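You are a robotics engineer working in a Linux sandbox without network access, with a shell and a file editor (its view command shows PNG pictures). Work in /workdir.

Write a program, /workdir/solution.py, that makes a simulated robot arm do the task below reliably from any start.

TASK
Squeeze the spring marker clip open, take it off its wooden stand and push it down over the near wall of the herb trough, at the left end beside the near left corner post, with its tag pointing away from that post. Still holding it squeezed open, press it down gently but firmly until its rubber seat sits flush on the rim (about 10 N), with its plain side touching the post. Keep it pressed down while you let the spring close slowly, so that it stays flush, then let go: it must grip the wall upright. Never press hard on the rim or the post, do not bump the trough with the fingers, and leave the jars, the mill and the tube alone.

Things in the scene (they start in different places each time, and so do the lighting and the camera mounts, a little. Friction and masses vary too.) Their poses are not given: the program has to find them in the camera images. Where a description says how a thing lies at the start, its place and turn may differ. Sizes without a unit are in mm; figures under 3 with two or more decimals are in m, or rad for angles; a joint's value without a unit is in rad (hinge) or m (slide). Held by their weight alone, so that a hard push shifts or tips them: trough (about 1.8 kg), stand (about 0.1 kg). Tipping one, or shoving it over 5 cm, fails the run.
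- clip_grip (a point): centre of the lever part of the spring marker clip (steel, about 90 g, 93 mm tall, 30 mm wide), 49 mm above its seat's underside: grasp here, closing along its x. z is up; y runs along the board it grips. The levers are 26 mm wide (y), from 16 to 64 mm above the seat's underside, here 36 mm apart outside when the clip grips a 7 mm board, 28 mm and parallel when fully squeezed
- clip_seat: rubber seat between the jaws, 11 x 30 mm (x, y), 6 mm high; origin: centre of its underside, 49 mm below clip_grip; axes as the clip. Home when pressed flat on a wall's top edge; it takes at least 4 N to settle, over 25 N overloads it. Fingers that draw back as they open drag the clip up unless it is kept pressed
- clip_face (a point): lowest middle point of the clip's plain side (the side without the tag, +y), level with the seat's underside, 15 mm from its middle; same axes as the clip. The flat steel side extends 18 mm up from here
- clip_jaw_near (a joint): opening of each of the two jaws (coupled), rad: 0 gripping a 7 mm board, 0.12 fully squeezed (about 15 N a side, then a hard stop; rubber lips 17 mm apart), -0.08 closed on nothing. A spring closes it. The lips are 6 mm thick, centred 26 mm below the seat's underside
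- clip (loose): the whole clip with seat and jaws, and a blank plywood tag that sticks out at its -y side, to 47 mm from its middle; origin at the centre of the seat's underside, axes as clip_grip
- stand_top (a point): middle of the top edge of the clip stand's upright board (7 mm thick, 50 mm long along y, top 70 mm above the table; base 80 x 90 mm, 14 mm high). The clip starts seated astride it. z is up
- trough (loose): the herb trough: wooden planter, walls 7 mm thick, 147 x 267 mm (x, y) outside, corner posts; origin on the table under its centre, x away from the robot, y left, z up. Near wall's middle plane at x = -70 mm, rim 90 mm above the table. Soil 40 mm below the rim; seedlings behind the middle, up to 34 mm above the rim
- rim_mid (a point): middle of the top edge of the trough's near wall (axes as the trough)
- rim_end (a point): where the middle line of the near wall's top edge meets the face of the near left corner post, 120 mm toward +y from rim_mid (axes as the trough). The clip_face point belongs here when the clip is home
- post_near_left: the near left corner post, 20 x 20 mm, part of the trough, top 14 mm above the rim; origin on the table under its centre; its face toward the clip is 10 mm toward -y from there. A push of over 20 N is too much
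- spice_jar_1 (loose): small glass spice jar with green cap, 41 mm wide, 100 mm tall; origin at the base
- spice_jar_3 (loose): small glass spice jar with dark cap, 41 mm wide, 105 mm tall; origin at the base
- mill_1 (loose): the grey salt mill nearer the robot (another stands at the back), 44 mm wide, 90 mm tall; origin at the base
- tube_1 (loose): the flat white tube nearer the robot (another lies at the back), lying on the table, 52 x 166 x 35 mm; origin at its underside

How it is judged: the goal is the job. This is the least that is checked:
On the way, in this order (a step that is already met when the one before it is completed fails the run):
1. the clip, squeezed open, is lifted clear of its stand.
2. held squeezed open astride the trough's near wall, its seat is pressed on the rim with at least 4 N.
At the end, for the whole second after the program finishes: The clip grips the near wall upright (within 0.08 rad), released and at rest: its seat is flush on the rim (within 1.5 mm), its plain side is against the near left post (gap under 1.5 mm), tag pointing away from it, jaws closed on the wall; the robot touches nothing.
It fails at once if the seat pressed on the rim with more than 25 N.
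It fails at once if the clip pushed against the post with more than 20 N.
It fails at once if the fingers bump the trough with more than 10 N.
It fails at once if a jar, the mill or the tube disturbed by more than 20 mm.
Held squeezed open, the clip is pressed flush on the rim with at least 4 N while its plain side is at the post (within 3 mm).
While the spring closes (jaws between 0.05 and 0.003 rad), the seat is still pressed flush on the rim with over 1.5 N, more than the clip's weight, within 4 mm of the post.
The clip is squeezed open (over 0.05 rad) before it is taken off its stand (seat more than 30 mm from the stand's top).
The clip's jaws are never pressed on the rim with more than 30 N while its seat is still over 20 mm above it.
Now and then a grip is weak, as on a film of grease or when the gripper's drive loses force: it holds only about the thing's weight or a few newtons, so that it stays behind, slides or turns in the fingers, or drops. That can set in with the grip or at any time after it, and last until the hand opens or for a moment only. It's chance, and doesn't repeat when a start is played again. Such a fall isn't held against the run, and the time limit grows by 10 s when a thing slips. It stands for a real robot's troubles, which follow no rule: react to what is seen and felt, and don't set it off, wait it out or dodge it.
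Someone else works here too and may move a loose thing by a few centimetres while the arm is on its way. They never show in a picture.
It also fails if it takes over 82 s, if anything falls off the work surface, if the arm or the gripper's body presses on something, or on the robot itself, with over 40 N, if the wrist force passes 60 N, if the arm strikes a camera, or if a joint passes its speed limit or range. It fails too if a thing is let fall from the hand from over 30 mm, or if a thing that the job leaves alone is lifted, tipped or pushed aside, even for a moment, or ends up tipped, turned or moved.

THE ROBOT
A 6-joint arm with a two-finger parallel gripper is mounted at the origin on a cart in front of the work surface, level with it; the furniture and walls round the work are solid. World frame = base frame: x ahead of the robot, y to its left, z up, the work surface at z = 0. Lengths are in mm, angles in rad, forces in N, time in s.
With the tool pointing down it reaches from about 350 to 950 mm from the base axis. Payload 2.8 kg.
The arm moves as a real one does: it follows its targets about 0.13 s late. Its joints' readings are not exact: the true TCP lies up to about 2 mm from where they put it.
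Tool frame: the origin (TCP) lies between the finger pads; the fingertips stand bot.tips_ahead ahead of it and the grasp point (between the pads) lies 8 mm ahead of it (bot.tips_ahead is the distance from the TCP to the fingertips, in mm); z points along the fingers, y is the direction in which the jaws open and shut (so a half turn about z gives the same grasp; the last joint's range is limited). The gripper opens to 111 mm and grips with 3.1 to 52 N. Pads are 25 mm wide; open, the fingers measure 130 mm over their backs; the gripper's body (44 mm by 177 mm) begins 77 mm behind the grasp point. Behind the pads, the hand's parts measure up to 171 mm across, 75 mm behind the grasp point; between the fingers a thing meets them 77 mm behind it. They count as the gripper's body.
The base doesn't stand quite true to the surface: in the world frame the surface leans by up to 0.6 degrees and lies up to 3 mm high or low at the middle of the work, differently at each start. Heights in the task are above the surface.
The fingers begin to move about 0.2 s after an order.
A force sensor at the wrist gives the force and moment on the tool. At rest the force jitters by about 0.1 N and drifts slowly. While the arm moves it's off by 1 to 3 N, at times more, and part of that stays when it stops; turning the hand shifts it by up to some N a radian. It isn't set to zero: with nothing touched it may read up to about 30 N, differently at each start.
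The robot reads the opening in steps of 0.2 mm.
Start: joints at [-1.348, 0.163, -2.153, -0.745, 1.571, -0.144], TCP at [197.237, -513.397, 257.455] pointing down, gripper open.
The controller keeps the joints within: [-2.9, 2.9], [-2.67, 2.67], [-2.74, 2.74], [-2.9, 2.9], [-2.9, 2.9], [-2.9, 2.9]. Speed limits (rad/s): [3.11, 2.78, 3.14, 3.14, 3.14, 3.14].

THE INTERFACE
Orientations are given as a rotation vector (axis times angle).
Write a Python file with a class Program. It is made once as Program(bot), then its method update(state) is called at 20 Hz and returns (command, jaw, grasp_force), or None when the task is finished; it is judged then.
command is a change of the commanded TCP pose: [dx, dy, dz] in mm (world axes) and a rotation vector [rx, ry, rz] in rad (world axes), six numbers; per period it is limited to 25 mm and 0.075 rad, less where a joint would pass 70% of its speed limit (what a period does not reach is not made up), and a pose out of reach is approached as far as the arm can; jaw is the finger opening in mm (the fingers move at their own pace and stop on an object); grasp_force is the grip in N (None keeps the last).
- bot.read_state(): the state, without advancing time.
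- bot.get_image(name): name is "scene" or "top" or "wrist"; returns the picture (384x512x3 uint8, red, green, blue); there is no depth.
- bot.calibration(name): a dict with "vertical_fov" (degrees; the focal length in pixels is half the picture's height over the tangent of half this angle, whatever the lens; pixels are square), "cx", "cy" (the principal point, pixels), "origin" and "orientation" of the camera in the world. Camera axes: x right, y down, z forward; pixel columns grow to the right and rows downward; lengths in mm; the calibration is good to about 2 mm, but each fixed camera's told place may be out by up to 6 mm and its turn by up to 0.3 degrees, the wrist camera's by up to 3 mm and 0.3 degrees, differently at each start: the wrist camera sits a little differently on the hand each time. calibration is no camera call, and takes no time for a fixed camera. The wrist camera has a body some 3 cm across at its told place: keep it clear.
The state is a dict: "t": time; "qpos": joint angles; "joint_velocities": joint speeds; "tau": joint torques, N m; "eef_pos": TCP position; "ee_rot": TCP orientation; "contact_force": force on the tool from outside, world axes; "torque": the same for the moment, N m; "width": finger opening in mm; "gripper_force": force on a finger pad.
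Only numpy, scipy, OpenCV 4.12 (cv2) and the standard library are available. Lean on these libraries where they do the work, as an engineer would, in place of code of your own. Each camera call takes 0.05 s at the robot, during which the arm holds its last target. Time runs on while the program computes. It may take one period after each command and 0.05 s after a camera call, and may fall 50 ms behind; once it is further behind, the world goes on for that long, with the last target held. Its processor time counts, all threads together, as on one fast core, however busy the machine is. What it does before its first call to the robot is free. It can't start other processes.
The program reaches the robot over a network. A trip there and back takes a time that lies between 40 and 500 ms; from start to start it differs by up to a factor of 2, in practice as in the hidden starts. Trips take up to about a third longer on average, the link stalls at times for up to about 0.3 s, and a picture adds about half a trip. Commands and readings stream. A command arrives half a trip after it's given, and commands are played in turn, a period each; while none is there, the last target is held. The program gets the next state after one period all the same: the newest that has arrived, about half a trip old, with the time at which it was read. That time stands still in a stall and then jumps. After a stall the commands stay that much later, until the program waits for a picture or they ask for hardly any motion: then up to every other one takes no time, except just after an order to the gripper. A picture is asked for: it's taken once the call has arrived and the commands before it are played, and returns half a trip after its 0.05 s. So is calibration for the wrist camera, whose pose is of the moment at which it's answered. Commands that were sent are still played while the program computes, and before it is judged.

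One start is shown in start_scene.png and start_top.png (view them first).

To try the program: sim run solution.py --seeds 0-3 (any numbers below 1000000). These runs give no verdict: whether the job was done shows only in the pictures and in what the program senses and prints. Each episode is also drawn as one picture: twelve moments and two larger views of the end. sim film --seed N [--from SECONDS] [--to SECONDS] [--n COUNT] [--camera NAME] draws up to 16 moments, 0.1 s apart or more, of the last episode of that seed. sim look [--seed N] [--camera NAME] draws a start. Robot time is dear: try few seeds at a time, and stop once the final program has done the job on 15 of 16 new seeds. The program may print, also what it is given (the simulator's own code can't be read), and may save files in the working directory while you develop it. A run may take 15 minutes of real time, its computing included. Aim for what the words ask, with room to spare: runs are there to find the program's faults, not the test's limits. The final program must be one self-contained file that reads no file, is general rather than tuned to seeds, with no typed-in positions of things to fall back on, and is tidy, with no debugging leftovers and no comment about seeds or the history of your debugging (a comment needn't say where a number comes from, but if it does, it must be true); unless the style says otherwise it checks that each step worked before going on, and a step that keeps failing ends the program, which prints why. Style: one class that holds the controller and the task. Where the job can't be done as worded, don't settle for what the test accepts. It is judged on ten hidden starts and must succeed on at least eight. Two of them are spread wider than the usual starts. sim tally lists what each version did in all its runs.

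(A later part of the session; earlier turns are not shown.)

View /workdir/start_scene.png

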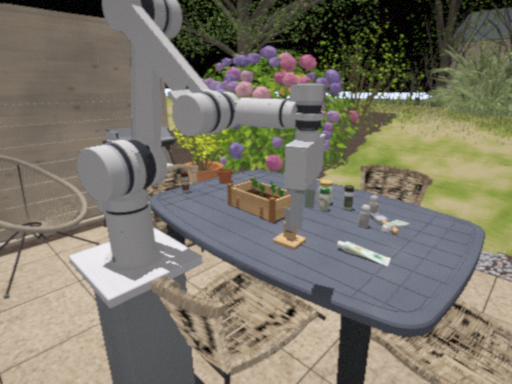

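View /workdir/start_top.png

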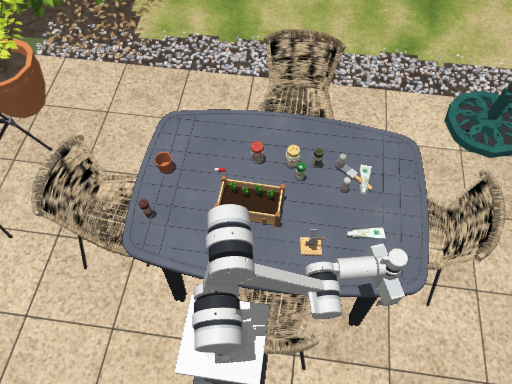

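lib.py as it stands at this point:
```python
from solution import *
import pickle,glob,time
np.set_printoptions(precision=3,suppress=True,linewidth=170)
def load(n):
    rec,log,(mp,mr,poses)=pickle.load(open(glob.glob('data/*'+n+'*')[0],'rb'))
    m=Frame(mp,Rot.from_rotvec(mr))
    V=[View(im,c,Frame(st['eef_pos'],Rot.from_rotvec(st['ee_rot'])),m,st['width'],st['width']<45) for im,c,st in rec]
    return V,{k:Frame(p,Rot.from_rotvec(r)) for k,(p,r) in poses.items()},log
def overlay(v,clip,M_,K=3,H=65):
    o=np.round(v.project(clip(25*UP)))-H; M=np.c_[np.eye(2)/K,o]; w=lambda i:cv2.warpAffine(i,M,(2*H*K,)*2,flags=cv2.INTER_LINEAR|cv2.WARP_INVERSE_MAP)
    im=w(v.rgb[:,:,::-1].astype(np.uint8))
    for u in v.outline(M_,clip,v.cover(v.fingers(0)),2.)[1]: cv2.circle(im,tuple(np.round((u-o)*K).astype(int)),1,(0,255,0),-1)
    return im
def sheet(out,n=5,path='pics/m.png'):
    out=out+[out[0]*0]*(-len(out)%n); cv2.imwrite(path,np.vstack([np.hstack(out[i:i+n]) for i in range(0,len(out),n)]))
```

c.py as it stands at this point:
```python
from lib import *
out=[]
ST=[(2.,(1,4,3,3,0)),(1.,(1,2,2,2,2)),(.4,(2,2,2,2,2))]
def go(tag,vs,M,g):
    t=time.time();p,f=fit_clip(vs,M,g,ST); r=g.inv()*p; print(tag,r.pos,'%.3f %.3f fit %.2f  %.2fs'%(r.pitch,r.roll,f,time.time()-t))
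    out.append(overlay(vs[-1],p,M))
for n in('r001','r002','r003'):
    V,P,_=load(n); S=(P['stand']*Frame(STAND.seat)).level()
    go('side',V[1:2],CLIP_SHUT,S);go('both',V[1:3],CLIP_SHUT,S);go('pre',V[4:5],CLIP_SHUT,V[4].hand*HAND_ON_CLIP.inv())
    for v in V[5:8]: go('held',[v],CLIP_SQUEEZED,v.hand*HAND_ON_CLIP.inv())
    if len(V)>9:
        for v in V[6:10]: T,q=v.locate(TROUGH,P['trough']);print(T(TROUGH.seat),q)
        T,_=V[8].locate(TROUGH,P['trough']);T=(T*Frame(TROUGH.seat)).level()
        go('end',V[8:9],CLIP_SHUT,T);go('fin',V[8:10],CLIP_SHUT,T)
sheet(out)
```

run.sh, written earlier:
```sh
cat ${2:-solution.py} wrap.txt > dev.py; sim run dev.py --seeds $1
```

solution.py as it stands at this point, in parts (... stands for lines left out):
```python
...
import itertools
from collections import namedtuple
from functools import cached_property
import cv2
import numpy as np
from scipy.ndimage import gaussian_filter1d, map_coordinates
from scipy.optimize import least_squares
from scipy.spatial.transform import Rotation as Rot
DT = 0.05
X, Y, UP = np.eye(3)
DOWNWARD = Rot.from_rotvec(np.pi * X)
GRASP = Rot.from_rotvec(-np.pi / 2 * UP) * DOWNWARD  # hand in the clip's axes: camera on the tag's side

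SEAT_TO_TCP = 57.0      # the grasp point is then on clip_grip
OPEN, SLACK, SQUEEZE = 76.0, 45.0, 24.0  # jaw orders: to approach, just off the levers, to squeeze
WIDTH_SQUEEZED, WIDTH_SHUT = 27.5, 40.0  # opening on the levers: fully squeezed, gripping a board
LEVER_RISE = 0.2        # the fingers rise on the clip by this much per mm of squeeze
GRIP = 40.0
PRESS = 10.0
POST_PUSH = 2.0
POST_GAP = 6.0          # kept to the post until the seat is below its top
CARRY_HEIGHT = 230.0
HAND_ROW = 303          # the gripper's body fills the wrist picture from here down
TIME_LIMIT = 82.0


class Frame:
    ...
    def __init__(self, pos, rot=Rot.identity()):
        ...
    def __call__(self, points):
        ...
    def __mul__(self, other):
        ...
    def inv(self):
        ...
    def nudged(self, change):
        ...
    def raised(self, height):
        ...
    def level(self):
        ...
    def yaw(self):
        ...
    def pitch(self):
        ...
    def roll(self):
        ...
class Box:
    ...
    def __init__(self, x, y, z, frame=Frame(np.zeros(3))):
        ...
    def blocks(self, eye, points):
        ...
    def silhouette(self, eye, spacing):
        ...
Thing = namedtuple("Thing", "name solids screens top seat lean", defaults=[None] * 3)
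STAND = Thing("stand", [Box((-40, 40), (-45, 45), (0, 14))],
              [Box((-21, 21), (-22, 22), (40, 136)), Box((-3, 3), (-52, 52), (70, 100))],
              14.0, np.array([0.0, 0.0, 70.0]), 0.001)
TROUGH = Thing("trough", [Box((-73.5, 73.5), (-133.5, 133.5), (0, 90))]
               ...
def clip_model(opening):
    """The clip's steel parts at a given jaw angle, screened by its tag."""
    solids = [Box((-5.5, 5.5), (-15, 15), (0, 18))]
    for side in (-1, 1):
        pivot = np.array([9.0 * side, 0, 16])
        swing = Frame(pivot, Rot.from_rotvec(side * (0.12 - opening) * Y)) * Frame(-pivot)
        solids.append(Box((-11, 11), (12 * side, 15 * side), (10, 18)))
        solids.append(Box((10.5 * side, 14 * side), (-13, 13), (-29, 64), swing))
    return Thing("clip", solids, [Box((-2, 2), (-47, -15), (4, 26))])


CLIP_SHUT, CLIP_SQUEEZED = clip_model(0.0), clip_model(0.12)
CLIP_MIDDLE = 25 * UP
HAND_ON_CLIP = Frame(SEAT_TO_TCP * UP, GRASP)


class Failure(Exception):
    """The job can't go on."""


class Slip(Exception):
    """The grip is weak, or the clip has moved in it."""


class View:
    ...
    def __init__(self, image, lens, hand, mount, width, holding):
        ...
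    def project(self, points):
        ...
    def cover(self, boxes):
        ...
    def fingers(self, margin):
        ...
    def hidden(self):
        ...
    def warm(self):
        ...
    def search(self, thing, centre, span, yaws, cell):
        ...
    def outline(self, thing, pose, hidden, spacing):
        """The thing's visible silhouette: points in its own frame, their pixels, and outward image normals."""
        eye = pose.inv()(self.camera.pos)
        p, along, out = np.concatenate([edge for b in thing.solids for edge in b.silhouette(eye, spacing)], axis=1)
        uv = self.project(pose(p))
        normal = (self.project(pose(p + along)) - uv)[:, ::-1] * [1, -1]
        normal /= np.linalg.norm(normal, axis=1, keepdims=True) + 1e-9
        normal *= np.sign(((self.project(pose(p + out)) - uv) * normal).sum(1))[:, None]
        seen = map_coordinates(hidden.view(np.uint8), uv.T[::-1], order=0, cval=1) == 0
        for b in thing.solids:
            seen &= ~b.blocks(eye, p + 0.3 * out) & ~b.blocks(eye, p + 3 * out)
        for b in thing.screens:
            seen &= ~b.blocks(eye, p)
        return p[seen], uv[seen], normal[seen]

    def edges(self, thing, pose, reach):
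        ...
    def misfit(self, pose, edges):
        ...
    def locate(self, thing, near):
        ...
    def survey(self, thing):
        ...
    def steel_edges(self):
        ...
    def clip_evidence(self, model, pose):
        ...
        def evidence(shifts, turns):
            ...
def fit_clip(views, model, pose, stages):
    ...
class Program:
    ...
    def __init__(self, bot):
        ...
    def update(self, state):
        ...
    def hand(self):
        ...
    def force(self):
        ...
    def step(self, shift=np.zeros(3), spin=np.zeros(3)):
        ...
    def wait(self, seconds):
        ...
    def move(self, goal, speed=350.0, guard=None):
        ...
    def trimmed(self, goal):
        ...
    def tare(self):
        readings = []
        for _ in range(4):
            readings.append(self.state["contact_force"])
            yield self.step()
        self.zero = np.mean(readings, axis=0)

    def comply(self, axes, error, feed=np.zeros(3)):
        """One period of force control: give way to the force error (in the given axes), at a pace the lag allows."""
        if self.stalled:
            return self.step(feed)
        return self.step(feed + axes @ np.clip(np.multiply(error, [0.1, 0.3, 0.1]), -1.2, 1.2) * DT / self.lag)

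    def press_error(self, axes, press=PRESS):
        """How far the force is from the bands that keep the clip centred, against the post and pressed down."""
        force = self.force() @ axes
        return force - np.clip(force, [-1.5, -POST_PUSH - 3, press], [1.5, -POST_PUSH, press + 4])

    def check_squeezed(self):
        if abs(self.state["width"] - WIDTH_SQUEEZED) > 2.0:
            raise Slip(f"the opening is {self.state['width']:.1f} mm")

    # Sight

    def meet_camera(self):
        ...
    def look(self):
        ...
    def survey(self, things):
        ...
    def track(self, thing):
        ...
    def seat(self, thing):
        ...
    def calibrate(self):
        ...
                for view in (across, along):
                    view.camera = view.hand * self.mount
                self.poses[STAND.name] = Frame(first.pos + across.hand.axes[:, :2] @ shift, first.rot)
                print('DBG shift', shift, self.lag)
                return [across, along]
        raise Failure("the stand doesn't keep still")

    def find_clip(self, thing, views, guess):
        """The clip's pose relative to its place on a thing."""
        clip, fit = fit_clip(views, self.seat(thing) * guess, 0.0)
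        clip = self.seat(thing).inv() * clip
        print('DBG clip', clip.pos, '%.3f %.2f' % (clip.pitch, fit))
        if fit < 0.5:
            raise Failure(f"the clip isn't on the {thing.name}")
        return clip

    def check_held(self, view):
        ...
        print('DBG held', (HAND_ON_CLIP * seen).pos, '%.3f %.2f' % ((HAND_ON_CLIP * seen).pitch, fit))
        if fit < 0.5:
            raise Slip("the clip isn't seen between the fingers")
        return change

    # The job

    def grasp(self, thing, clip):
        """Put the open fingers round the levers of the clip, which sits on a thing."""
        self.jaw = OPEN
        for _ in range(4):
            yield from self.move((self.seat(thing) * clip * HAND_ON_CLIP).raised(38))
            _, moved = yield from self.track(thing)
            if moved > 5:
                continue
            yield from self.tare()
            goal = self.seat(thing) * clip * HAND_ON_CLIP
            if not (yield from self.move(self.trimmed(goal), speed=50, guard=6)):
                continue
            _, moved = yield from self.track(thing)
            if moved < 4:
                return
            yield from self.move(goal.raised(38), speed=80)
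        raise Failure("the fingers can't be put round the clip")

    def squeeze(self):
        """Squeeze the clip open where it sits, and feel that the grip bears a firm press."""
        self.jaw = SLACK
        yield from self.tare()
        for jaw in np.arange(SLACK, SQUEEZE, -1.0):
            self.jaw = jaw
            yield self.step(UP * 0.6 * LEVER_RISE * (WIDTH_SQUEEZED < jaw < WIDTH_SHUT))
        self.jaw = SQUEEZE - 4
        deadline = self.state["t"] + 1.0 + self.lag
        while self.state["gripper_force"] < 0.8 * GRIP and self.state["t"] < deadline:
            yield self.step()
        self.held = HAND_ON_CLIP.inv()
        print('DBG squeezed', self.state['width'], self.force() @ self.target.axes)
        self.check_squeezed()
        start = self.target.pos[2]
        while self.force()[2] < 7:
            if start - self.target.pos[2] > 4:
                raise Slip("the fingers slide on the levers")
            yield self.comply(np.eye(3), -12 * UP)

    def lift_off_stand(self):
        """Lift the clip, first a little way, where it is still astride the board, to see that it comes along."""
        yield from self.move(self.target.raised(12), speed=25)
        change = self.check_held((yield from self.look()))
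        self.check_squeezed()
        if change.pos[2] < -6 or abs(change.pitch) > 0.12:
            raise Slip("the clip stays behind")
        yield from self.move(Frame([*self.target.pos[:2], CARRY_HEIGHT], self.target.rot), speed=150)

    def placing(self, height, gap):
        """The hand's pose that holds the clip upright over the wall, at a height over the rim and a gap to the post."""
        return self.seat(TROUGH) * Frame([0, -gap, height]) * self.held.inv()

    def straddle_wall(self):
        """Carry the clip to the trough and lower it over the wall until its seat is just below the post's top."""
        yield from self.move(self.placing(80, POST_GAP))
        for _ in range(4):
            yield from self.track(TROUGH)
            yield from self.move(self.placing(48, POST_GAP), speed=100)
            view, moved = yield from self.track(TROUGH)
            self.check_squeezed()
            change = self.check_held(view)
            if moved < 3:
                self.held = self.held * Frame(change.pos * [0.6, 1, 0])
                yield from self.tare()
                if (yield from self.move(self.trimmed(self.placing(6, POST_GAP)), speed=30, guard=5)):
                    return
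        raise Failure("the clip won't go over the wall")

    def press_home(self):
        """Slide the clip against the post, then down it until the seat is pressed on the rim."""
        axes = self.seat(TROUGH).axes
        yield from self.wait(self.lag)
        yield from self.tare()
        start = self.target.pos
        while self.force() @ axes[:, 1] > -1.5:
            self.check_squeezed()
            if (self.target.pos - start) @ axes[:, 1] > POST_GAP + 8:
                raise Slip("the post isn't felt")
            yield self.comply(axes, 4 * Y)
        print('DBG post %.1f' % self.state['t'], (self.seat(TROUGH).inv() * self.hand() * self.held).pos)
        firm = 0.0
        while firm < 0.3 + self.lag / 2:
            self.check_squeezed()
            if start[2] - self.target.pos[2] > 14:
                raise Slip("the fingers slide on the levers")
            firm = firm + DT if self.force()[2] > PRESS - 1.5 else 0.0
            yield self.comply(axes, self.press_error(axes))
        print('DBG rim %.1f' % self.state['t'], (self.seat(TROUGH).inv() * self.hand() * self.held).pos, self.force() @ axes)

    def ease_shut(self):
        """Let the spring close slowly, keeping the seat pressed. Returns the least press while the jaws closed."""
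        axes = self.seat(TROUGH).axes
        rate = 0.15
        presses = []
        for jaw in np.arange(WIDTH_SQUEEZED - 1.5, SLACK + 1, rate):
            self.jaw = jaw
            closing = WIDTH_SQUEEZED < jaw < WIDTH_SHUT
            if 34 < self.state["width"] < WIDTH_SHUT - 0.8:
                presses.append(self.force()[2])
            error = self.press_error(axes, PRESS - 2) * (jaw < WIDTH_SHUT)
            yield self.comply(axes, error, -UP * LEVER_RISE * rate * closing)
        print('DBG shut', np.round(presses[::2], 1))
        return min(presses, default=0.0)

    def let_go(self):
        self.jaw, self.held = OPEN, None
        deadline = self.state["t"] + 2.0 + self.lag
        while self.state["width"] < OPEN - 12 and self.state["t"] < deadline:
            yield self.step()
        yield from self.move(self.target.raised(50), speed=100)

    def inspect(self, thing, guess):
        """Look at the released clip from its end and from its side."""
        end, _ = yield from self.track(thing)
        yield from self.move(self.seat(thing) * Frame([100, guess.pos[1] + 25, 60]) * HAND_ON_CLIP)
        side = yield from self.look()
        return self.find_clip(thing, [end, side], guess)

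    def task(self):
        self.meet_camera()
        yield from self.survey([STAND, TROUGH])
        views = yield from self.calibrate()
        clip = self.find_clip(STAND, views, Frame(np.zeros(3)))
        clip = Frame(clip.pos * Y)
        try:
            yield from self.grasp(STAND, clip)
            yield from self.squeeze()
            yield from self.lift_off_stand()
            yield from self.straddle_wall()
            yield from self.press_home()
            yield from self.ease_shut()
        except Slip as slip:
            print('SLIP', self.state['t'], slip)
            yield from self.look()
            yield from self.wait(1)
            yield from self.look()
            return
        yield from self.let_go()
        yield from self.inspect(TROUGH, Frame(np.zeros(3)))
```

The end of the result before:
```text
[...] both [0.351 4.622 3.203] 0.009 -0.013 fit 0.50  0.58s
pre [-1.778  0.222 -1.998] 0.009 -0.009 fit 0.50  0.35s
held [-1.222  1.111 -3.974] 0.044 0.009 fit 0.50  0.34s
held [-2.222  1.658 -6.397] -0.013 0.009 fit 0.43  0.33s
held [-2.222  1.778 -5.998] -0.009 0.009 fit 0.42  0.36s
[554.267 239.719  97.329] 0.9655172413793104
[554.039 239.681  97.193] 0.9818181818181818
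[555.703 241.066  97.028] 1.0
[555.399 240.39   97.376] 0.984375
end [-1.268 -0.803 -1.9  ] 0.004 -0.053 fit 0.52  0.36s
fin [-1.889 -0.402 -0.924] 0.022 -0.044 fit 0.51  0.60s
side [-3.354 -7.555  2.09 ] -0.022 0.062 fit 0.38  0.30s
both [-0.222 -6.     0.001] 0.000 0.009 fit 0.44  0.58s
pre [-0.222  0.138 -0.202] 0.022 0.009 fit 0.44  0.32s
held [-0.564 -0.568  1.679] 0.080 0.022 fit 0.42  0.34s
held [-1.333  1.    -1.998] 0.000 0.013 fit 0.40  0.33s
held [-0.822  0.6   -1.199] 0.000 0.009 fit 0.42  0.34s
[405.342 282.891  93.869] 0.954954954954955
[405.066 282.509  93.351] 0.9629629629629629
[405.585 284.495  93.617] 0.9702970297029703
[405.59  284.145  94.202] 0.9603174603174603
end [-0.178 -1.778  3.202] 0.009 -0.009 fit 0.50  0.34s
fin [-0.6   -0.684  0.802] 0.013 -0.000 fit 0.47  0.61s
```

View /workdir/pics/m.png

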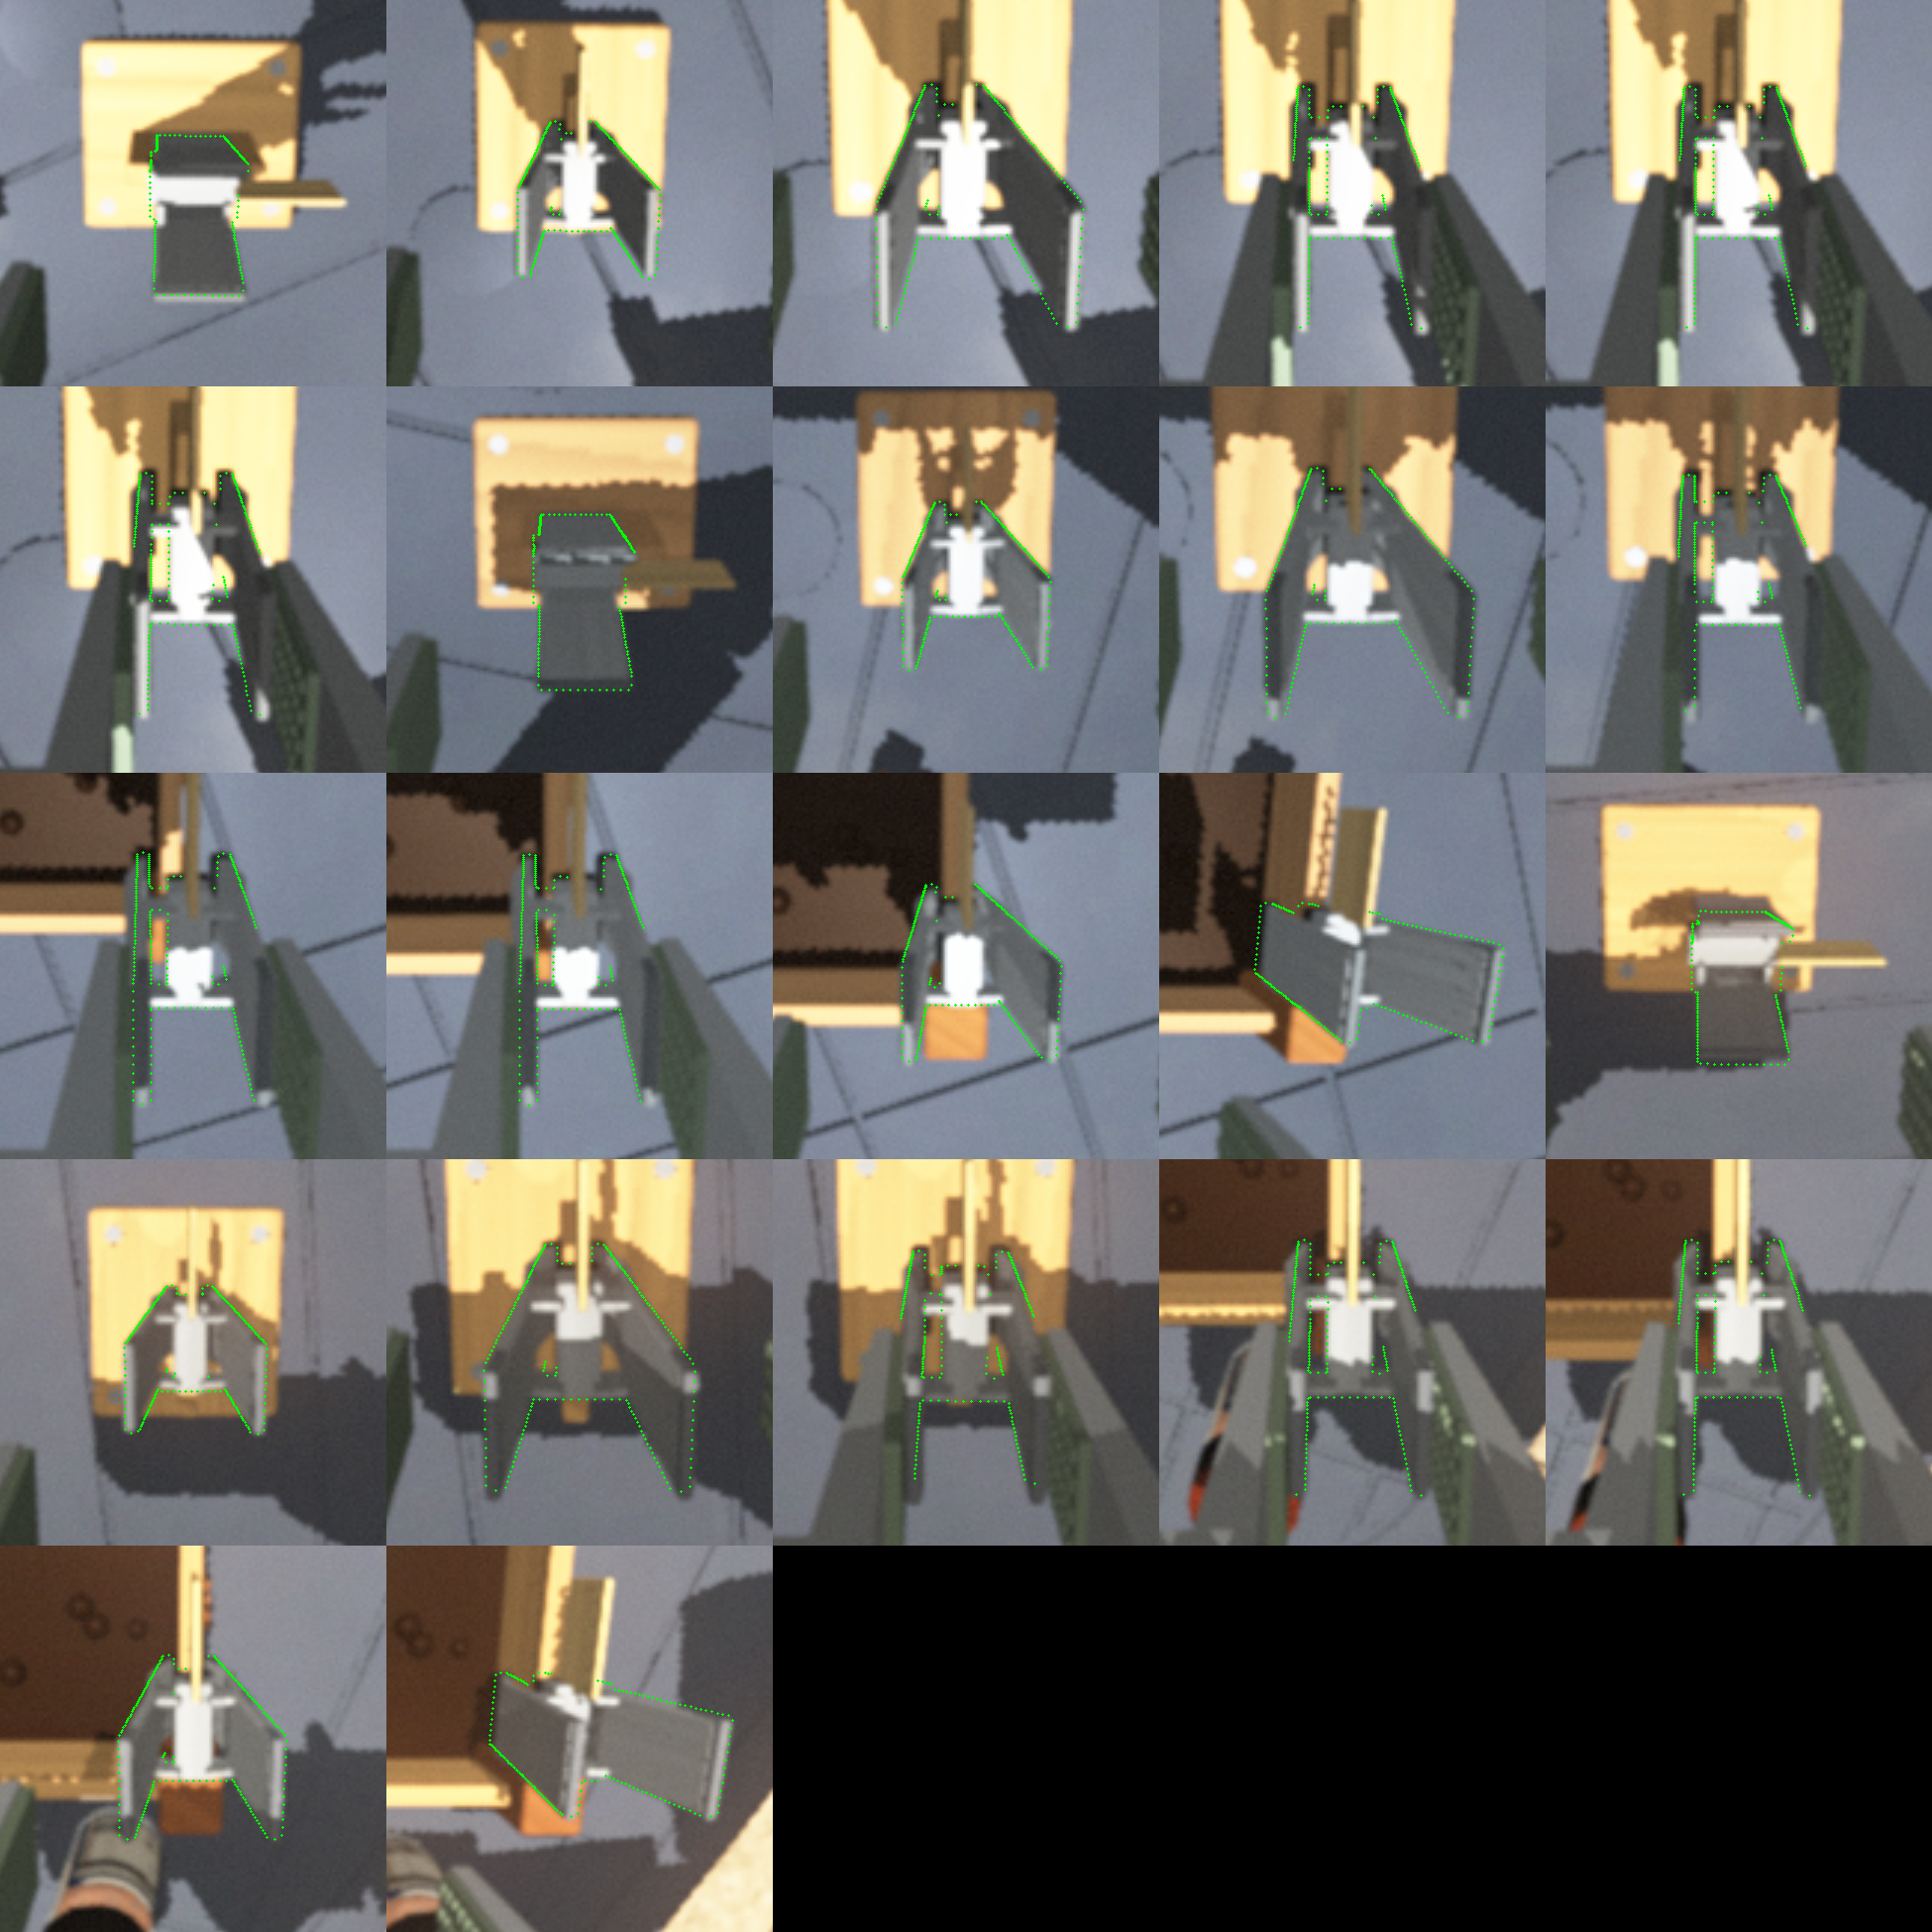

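```bash
cd /workdir; python3 - <<'E'
s=open('solution.py').read()
def between(a,b,new):
    global s
    i=s.index(a); j=s.index(b,i) if b else len(s); s=s[:i]+new+s[j:]
s=s.replace("        solids.append(Box((10.5 * side, 14 * side), (-13, 13), (-29, 64), swing))\n",
"""        solids.append(Box((10.5 * side, 14 * side), (-13, 13), (-3, 64), swing))
        solids.append(Box((11 * side, 15 * side), (-13, 13), (-28, -3), swing))
""")
s=s.replace("""        normal /= np.linalg.norm(normal, axis=1, keepdims=True) + 1e-9
""","""        scale = np.linalg.norm(normal, axis=1) + 1e-9
        normal /= scale[:, None]
""").replace("""        for b in thing.solids:
            seen &= ~b.blocks(eye, p + 0.3""","""        seen &= np.diff(np.floor(np.cumsum(scale / np.median(scale))), prepend=0) > 0  # thin foreshortened edges
        for b in thing.solids:
            seen &= ~b.blocks(eye, p + 0.3""").replace("scale / np.median(scale)","scale / np.percentile(scale, 75)")
open('solution.py','w').write(s)
E
cat > c.py <<'E'
from lib import *
import solution
ST=[(1.5,(1,4,3,2,0)),(.5,(2,2,2,2,0))]
def model(o,px=9,li=10.5,ji=11,jo=15,jt=-3,jb=-28,sx=11,sz=18,sp=5.5,jw=13,sl=10):
    solids = [Box((-sp, sp), (-15, 15), (0, sz))]
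    for side in (-1, 1):
        pivot = np.array([px * side, 0, 16])
        swing = Frame(pivot, Rot.from_rotvec(side * (0.12 - o) * Y)) * Frame(-pivot)
        solids.append(Box((-sx, sx), (12 * side, 15 * side), (sl, sz)))
        solids.append(Box((li * side, 14 * side), (-13, 13), (jt, 64), swing))
        solids.append(Box((ji * side, jo * side), (-jw, jw), (jb, jt), swing))
    return Thing("clip", solids, [Box((-2, 2), (-47, -15), (4, 26))])
D=[]
for n in('r001','r002','r003'):
    V,P,_=load(n); S=(P['stand']*Frame(STAND.seat)).level()
    D+=[(V[1:3],0,S)]+[([v],.12*v.holding,v.hand*HAND_ON_CLIP.inv()) for v in V[4:8]]
def run(pr=0,**k):
    o=[]
    for vs,a,g in D:
        p,f=fit_clip(vs,model(a,**k),g,ST);r=g.inv()*p;o.append(f)
        if pr:print(a,r.pos,'%.3f %.2f'%(r.pitch,f))
    return np.mean(o)
print(run(1))
for k,vs in dict(li=(10,11.3),ji=(9,12),jo=(14,16),jt=(-10,5),jb=(-24,-31),sz=(16,21),sp=(4.5,6.5),jw=(12,14),sl=(0,14)).items(): print(k,[(v,round(run(**{k:v}),3)) for v in vs])
E
python3 c.py
```

```text
0 [-0.5    1.556 -0.01 ] 0.022 0.49
0.0 [-0.5    0.867 -3.986] 0.033 0.48
0.12 [-0.   0.5 -5.5] 0.000 0.49
0.12 [-0.     0.778 -5.498] 0.011 0.49
0.12 [ 0.     0.778 -5.498] 0.011 0.49
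0 [-0.5    5.072  1.006] 0.022 0.47
0.0 [-2.     0.556 -1.994] 0.022 0.47
0.12 [-1.5    1.676 -5.44 ] 0.044 0.47
0.12 [-1.5    1.388 -4.461] 0.056 0.43
0.12 [-1.5    1.056 -2.994] 0.022 0.44
0 [ 0.5 -6.   0. ] 0.000 0.44
0.0 [ 0.     0.817 -0.986] 0.033 0.40
0.12 [-1.     2.572 -4.977] 0.022 0.42
0.12 [-1.   1.5 -3. ] 0.000 0.39
0.12 [-1.   1.5 -3. ] 0.000 0.41
0.45231926
li [(10, np.float32(0.44)), (11.3, np.float32(0.457))]
ji [(9, np.float32(0.458)), (12, np.float32(0.448))]
jo [(14, np.float32(0.448)), (16, np.float32(0.444))]
jt [(-10, np.float32(0.45)), (5, np.float32(0.454))]
jb [(-24, np.float32(0.454)), (-31, np.float32(0.447))]
sz [(16, np.float32(0.454)), (21, np.float32(0.428))]
sp [(4.5, np.float32(0.437)), (6.5, np.float32(0.44))]
jw [(12, np.float32(0.459)), (14, np.float32(0.443))]
sl [(0, np.float32(0.446)), (14, np.float32(0.457))]
```

```bash
cd /workdir; python3 - <<'E'
s=open('solution.py').read()
def between(a,b,new):
    global s
    i=s.index(a); j=s.index(b,i) if b else len(s); s=s[:i]+new+s[j:]
s=s.replace("(10.5 * side, 14 * side)","(11 * side, 14 * side)").replace("(11 * side, 15 * side), (-13, 13), (-28, -3)","(9.5 * side, 15 * side), (-12.3, 12.3), (-26, -3)").replace("(10, 18)","(13, 17.3)").replace("(0, 18)","(0, 17.3)")
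s=s.replace("LEVER_RISE = 0.2 ","LEVER_RISE = 0.3 ").replace("POST_PUSH = 2.0","POST_PUSH = 1.2")
between("    def comply","    def check_squeezed",'''    def creep(self, push, feed=np.zeros(3)):
        """One period of feeling ahead. Push is the distance that may be travelled before its effect is felt."""
        return self.step(feed + push * DT / self.lag * (not self.stalled))

    def pressing(self, axes, press):
        """The push that keeps the clip lightly against the post and brings the press on its seat up to a force.

        A joint that is reversed sticks and then jumps, so the hand draws back only from a real excess.
        """
        _, post, seat = self.force() @ axes * [1, -1, 1]
        along = 0.25 * (np.clip(post, POST_PUSH, 8) - post)
        down = 0.09 * (np.clip(seat, press, 19) - seat)
        return axes @ [0, np.clip(along, -0.8, 0.3), -np.clip(down, -0.9, 0.9)]

''')
between("    def find_clip","    # The job",'''    def find_clip(self, thing, views, guess, stages):
        """The clip's pose relative to its place on a thing."""
        clip, fit = fit_clip(views, CLIP_SHUT, self.seat(thing) * guess, stages)
        clip = self.seat(thing).inv() * clip
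        print('DBG clip', clip.pos, 'pitch %.3f roll %.3f fit %.2f' % (clip.pitch, clip.roll, fit))
        if fit < 0.25:
            raise Failure(f"the clip isn't on the {thing.name}")
        return clip

    def check_held(self, view):
        """See where the clip is in the fingers. Returns how far it has moved there."""
        clip, fit = fit_clip([view], CLIP_SQUEEZED, view.hand * self.held, IN_HAND)
        seen = view.hand.inv() * clip
        change = self.held.inv() * seen
        print('DBG held', change.pos, '%.3f %.2f' % (change.pitch, fit))
        if fit < 0.25:
            raise Slip("the clip isn't seen between the fingers")
        return change

''')
s=s.replace("CLIP_MIDDLE = 25 * UP\n",'''CLIP_MIDDLE = 25 * UP
# Search stages for fit_clip
UNTOUCHED = [(1.5, (1, 9, 2, 0, 0)), (0.5, (2, 2, 2, 0, 0))]
IN_HAND = [(2.0, (0, 4, 6, 6, 0)), (1.0, (2, 2, 2, 2, 0)), (0.4, (2, 1, 1, 1, 0))]
RELEASED = [(2.5, (0, 7, 4, 4, 0)), (1.0, (1, 2, 2, 2, 2)), (0.4, (2, 1, 1, 1, 2))]
''')
between("    def grasp","    def placing",'''    def grasp(self, thing, clip):
        """Put the open fingers round the levers of the clip, which sits on a thing, a run-up below their place."""
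        self.jaw = OPEN
        for _ in range(4):
            yield from self.move((self.seat(thing) * clip * HAND_ON_CLIP).raised(38))
            _, moved = yield from self.track(thing)
            if moved > 5:
                continue
            yield from self.tare()
            goal = self.seat(thing) * clip * HAND_ON_CLIP
            if not (yield from self.move(self.trimmed(goal.raised(-RUN_UP)), speed=55, guard=6)):
                continue
            _, moved = yield from self.track(thing)
            if moved < 4:
                return
            yield from self.move(goal.raised(38), speed=80)
        raise Failure("the fingers can't be put round the clip")

    def squeeze(self, seat):
        """Squeeze the clip open where its seat is, and feel that the grip bears a firm press.

        The levers' tips rise as they close, so the hand is on its way up by then.
        """
        rate = 0.8
        yield from self.tare()
        for jaw in np.arange(56.0, SQUEEZE, -rate):
            self.jaw = jaw
            run_up = (jaw > 51) * 0.7
            yield self.step(UP * (run_up + 0.75 * LEVER_RISE * rate) * (jaw > WIDTH_SQUEEZED - 1))
        self.jaw = SQUEEZE - 4
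        deadline, press = self.state["t"] + 1.0 + self.lag, 0.0
        while self.state["gripper_force"] < 0.8 * GRIP and self.state["t"] < deadline:
            yield self.step()
            press = max(press, self.force()[2])
        print('DBG squeezed', self.state['width'], press, self.force() @ seat.axes, (self.hand().inv() * seat * HAND_ON_CLIP).pos, (seat.inv() * self.hand()).pos)
        self.held = (self.hand().inv() * seat)
        self.held = HAND_ON_CLIP.inv() * Frame((HAND_ON_CLIP * self.held).pos * [0, 1, 1])
        self.check_squeezed()
        start = self.target.pos[2]
        while press < 6:
            if start - self.target.pos[2] > 5:
                raise Slip("the fingers slide on the levers")
            yield self.creep(-1.5 * UP)
            press = self.force()[2]

    def lift_off_stand(self):
        """Lift the clip, first a little way, where it is still astride the board, to see that it comes along."""
        yield from self.move(self.target.raised(14), speed=30)
        change = self.check_held((yield from self.look()))
        self.check_squeezed()
        if change.pos[2] < -8 or abs(change.pitch) > 0.12:
            raise Slip("the clip stays behind")
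        yield from self.move(Frame([*self.target.pos[:2], CARRY_HEIGHT], self.target.rot), speed=150)

''')
s=s.replace("GRIP = 40.0\n","RUN_UP = 9.0            # the hand rises by about this before the fingers meet the levers\nGRIP = 40.0\n")
s=s.replace("change.pos * [0.6, 1, 0]","change.pos * [0.6, 0, 0]").replace("self.placing(6, POST_GAP)","self.placing(6.5, POST_GAP)")
between("    def press_home","    def let_go",'''    def press_home(self):
        """Slide the clip against the post, then down it until the seat is pressed on the rim."""
        axes = self.seat(TROUGH).axes
        along = axes[:, 1]
        yield from self.wait(self.lag)
        yield from self.tare()
        start = self.target.pos
        yield from self.move(Frame(start + 3 * along, self.target.rot))
        while -self.force() @ along < POST_PUSH:
            self.check_squeezed()
            if (self.target.pos - start) @ along > POST_GAP + 8:
                raise Slip("the post isn't felt")
            yield self.creep(0.8 * along)
        print('DBG post %.1f' % self.state['t'], (self.seat(TROUGH).inv() * self.hand() * self.held).pos)
        yield from self.move(self.target.raised(-2))
        firm = 0.0
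        while firm < 0.4:
            self.check_squeezed()
            if start[2] - self.target.pos[2] > 15:
                raise Slip("the fingers slide on the levers")
            firm = firm + DT if self.force()[2] > PRESS - 1.5 else 0.0
            yield self.creep(self.pressing(axes, PRESS + 1))
        print('DBG rim %.1f' % self.state['t'], (self.seat(TROUGH).inv() * self.hand() * self.held).pos, self.force() @ axes)

    def ease_shut(self):
        """Let the spring close slowly, the hand following the levers down. Returns the least press as the jaws met."""
        axes = self.seat(TROUGH).axes
        self.jaw = WIDTH_SQUEEZED - 1
        presses = []
        while self.state["width"] < WIDTH_SHUT + 0.5:
            press = self.force()[2]
            if 34 < self.state["width"] < WIDTH_SHUT - 1.2:
                presses.append(press)
            if self.jaw > WIDTH_SHUT + 1:
                self.jaw = SLACK
                yield self.step()
                continue
            rate = 0.14 * np.clip((press - 3) / 5, 0.2, 1)
            self.jaw += rate
            follow = LEVER_RISE * rate * np.clip((17 - press) / 5, 0, 1)
            yield self.creep(self.pressing(axes, PRESS) * (self.state["width"] < WIDTH_SHUT - 1.2), -follow * UP)
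        print('DBG shut %.1f' % self.state['t'], np.round(presses[::2], 1), (self.seat(TROUGH).inv() * self.hand() * self.held).pos)
        return min(presses, default=0.0)

''')
s=s.replace("[end, side], guess)","[end, side], guess, RELEASED)").replace("views, Frame(np.zeros(3)))","views, Frame(np.zeros(3)), UNTOUCHED)").replace("self.squeeze()","self.squeeze(self.seat(STAND) * clip)")
open('solution.py','w').write(s)
E
cat > sum.py <<'E'
import pickle,sys,glob,numpy as np
for f in sorted(glob.glob('data/r*'))[-int(sys.argv[1]):]:
    log=pickle.load(open(f,'rb'))[1]
    w=np.array([l[0]['width'] for l in log]);p=np.array([l[0]['eef_pos'] for l in log]);F=np.array([l[0]['contact_force'] for l in log]);t=np.array([l[0]['t'] for l in log])
    i=np.where((w<41)&(p[:,1]>60)&(p[:,2]<165))[0]
    if len(i): d=F[i]-np.median(F[i[:15]],0); print(f,'t',t[i[0]].round(1),t[i[-1]].round(1),'peak Fz %.1f Fxy %.1f'%(d[:,2].max(),np.linalg.norm(d[:,:2],axis=1).max()))
E
bash run.sh 2-5; python3 sum.py 4
```

```text
seed 2: ran (42.59 s, 1.59 s of it while the program computed)
  peaks (forces smoothed over 0.04 s; joint_speed as a share of its limit): {'wrist_N': 18.07, 'joint_speed': 0.39}; upsets: ['trough was moved 19 mm at 21.3 s']
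  printed:
    DBG survey [(array([ 617.287, -172.226,    1.732]), np.float64(-0.4392399195548666), np.float64(0.9833333333333333)), (array([606.004, 129.503,  -6.566]), np.float64(-0.2871508625810289), np.float64(0.8810810810810811))]
    DBG track 5.6 stand [ 615.131 -170.668   70.274] -0.448 1.00 [-0.313  0.302 -0.684]
    DBG track 8.0 stand [ 618.172 -167.121   69.883] -0.454 1.00 [ 0.479 -0.891  0.405]
    DBG shift [ 2.871 -1.629] 0.31995999999999997
    DBG clip [0. 1. 0.] pitch 0.000 roll -0.000 fit 0.50
    DBG track 9.1 stand [ 618.61  -170.104   69.303] -0.456 1.00 [ 0.098 -0.955 -0.856]
    DBG track 11.0 stand [ 618.385 -170.437   68.859] -0.456 1.00 [ 0.074 -0.457  0.639]
    DBG squeezed 27.144 0.0 [-0.403 -0.373 -0.954] [0.64  0.566 5.153] [ 0.567  0.646 62.153]
    DBG held [-0.     3.267 -3.989] -0.013 0.54
    DBG track 18.8 trough [563.897 246.715  93.504] -0.290 1.00 [-0.015 -0.783  1.051]
    DBG track 19.7 trough [564.891 247.122  92.794] -0.293 0.97 [-0.393  0.843 -0.615]
    DBG held [ 0.   2.4 -1.4] -0.000 0.52
    DBG track 22.4 trough [583.78  237.977  91.598] -0.297 0.92 [ 0.051 -0.725  2.327]
    DBG track 23.3 trough [583.061 238.028  92.312] -0.299 0.88 [-0.12  -0.506 -0.692]
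    DBG held [-0.   2.4 -1.4] -0.000 0.52
    DBG post 27.3 [ 0.255 -1.129  8.28 ]
    DBG rim 32.1 [ 0.735  0.718 -2.178] [-5.009 -5.193 13.956]
    DBG shut 37.8 [12.1 12.3 12.5 12.7 11.9 12.3 12.3 12.3 11.3 12.  12.1 12.2 10.8 11.3 10.5  9.8  9.8  9. ] [ 0.207  0.443 -7.12 ]
    DBG track 39.8 trough [584.203 238.984  92.717] -0.304 0.90 [-0.124 -0.359  0.671]
    DBG clip [-0.333 -0.945  1.008] pitch 0.022 roll 0.013 fit 0.55
    data/r006_16888.pkl
seed 3: ran (40.14 s, 1.18 s of it while the program computed)
  peaks (forces smoothed over 0.04 s; joint_speed as a share of its limit): {'wrist_N': 23.61, 'joint_speed': 0.4}; upsets: ['trough was moved 25 mm at 17.2 s']
  printed:
    DBG survey [(array([ 402.217, -209.612,    6.521]), np.float64(-0.3445207497588809), np.float64(0.9857142857142858)), (array([565.443,  93.463,   3.125]), np.float64(0.08819500996461566), np.float64(0.9408602150537635))]
    DBG track 5.2 stand [ 402.428 -213.024   67.018] -0.343 1.00 [ 0.252  0.024 -0.078]
    DBG track 7.6 stand [ 403.375 -212.212   68.463] -0.340 0.98 [-0.137 -0.665  0.549]
    DBG shift [ 0.85  -0.234] 0.33004
    DBG clip [-1.5 -5.5 -0.5] pitch 0.000 roll -0.000 fit 0.54
    DBG track 8.7 stand [ 403.266 -212.808   67.037] -0.344 1.00 [ 0.665 -0.58   2.195]
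    DBG track 10.8 stand [ 403.152 -212.469   66.476] -0.343 1.00 [-0.078 -0.793  0.675]
    DBG squeezed 27.144 0.0 [ 0.04   0.111 -1.022] [ 0.03  -0.176  2.332] [-0.176  0.034 59.332]
    DBG held [0.    0.889 0.016] 0.036 0.45
    DBG track 18.5 trough [469.203 211.387  94.448] 0.082 0.98 [ 0.1   -0.791  1.429]
    DBG track 19.7 trough [468.801 211.505  93.674] 0.081 0.99 [ 0.007 -0.304  0.021]
    DBG held [-0.6    1.658 -2.398] -0.013 0.45
    DBG post 24.7 [0.124 0.43  7.062]
    DBG rim 29.7 [ 0.714  2.21  -5.786] [-5.013 -2.968 11.176]
    DBG shut 35.5 [11.3 11.8 12.2 11.  11.5 12.2 12.3 12.7 13.1 13.2 12.5 13.  12.7 12.8 12.5 13.  12.8 12.3] [  0.297   1.994 -10.345]
    DBG track 37.3 trough [470.121 213.536  93.865] 0.073 0.98 [-0.293 -0.489  0.194]
    DBG clip [-0.4    0.333 -3.498] pitch 0.013 roll -0.000 fit 0.55
    data/r004_44737.pkl
seed 4: ran (41.6 s, 1.26 s of it while the program computed)
  peaks (forces smoothed over 0.04 s; joint_speed as a share of its limit): {'wrist_N': 14.96, 'joint_speed': 0.4}
  printed:
    DBG survey [(array([ 643.275, -255.544,   -4.377]), np.float64(-0.3203198099171806), np.float64(1.0)), (array([614.898,  47.688,   0.154]), np.float64(-0.28328212064674463), np.float64(0.8387096774193549))]
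    DBG track 5.7 stand [ 637.663 -253.979   70.066] -0.329 1.00 [-0.299  0.616  0.743]
    DBG track 8.1 stand [ 638.128 -251.83    68.177] -0.334 1.00 [ 0.503 -0.914  1.255]
    DBG shift [ 0.974 -1.21 ] 0.33999999999999997
    DBG clip [-0.5  0.5 -1. ] pitch 0.000 roll 0.000 fit 0.51
    DBG track 9.1 stand [ 638.827 -253.366   68.745] -0.331 1.00 [-0.404 -1.099 -1.328]
    DBG track 11.1 stand [ 638.741 -253.388   69.019] -0.330 1.00 [ 0.112 -0.403  0.65 ]
    DBG squeezed 27.299999999999997 0.0 [-0.105  0.156 -1.005] [0.855 0.456 4.418] [ 0.458  0.861 61.417]
    DBG held [ 0.4  2.6 -7.6] 0.000 0.46
    DBG track 19.1 trough [569.049 167.886  93.154] -0.292 0.87 [-0.458 -0.633  0.434]
    DBG track 20.1 trough [568.55  167.644  92.859] -0.292 0.91 [ 0.047 -0.237 -0.981]
    DBG held [ 0.  2. -4.] -0.000 0.48
    DBG post 25.5 [0.061 1.494 7.566]
    DBG rim 31.1 [ 0.999  3.096 -5.745] [-5.311 -4.032 10.53 ]
    DBG shut 36.6 [11.8 11.7 13.2 13.3 11.3 11.6 12.1 11.8 11.9 12.  12.2 12.3 12.6 12.7 12.8 14.2 11.8 13.1 12.8] [  0.385   3.046 -10.603]
    DBG track 38.8 trough [570.785 168.925  93.073] -0.299 0.96 [-0.038 -0.392  0.745]
    DBG clip [-0.622  0.333 -1.497] pitch 0.013 roll 0.009 fit 0.52
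    data/r005_66690.pkl
seed 5: ran (43.34 s, 1.34 s of it while the program computed)
  peaks (forces smoothed over 0.04 s; joint_speed as a share of its limit): {'wrist_N': 21.38, 'joint_speed': 0.4}
  printed:
    DBG survey [(array([ 470.794, -267.474,   -2.356]), np.float64(-0.4689975165822679), np.float64(1.0)), (array([573.008,  40.488,   4.902]), np.float64(-0.14019027505811252), np.float64(0.9243243243243243))]
    DBG track 5.6 stand [ 470.152 -268.151   66.605] -0.461 1.00 [-0.478  0.477 -0.785]
    DBG track 8.0 stand [ 467.968 -266.615   67.96 ] -0.462 1.00 [ 0.319 -0.923  0.721]
    DBG shift [-1.131 -1.513] 0.33004
    DBG clip [0.  5.  0.5] pitch 0.000 roll -0.000 fit 0.52
    DBG track 9.1 stand [ 469.53  -265.608   66.182] -0.462 0.98 [ 0.404 -1.157  1.664]
    DBG track 11.1 stand [ 469.418 -265.951   65.775] -0.461 0.98 [ 0.119 -0.415  0.668]
    DBG squeezed 27.299999999999997 0.0 [ 0.091 -0.194 -1.586] [ 0.491 -0.386  2.157] [-0.385  0.495 59.156]
    DBG held [-0.     1.667 -0.998] -0.013 0.51
    DBG track 19.0 trough [511.878 155.667  92.929] -0.146 0.99 [-0.105 -0.485  0.997]
    DBG track 20.0 trough [523.841 162.893  71.339] -0.146 0.87 [ 0.106 -0.432 -0.379]
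    DBG held [-0.4  2.  -1.6] 0.000 0.50
    DBG track 20.7 trough [512.008 155.57   93.049] -0.146 0.98 [-0.04  -0.422 -0.007]
    DBG track 21.4 trough [510.925 160.43   79.901] -0.140 0.43 [-0.039 -0.311  0.567]
    DBG track 22.6 trough [511.706 155.647  93.146] -0.146 0.95 [ 0.029 -0.305  1.215]
    DBG held [-0.4    2.178 -1.999] -0.009 0.45
    DBG post 28.9 [-0.112  0.132  5.708]
    DBG rim 33.1 [ 0.434  1.234 -4.776] [-6.859 -5.58  12.174]
    DBG shut 38.6 [12.4 11.7 11.7 11.8 12.1 12.1 12.4 12.4 12.7 11.5 11.8 11.8 11.9 11.9 12.5 11.7 12.4 11.7  9.8] [ 0.141  1.233 -9.298]
    DBG track 40.6 trough [512.559 156.124  92.692] -0.149 0.97 [-0.421 -0.45   0.278]
    DBG clip [-0.444  0.547 -1.09 ] pitch 0.022 roll 0.018 fit 0.53
    data/r007_09217.pkl
seed 2 drawn, picture: /workdir/pics/film_10_2.png
seed 3 drawn, picture: /workdir/pics/film_10_3.png
seed 4 drawn, picture: /workdir/pics/film_10_4.png
seed 5 drawn, picture: /workdir/pics/film_10_5.png
4 run
data/r004_44737.pkl t 21.9 35.8 peak Fz 13.4 Fxy 7.5
data/r005_66690.pkl t 22.4 37.1 peak Fz 14.1 Fxy 8.7
data/r006_16888.pkl t 25.6 38.3 peak Fz 14.4 Fxy 7.3
data/r007_09217.pkl t 26.1 39.0 peak Fz 14.1 Fxy 9.5
```

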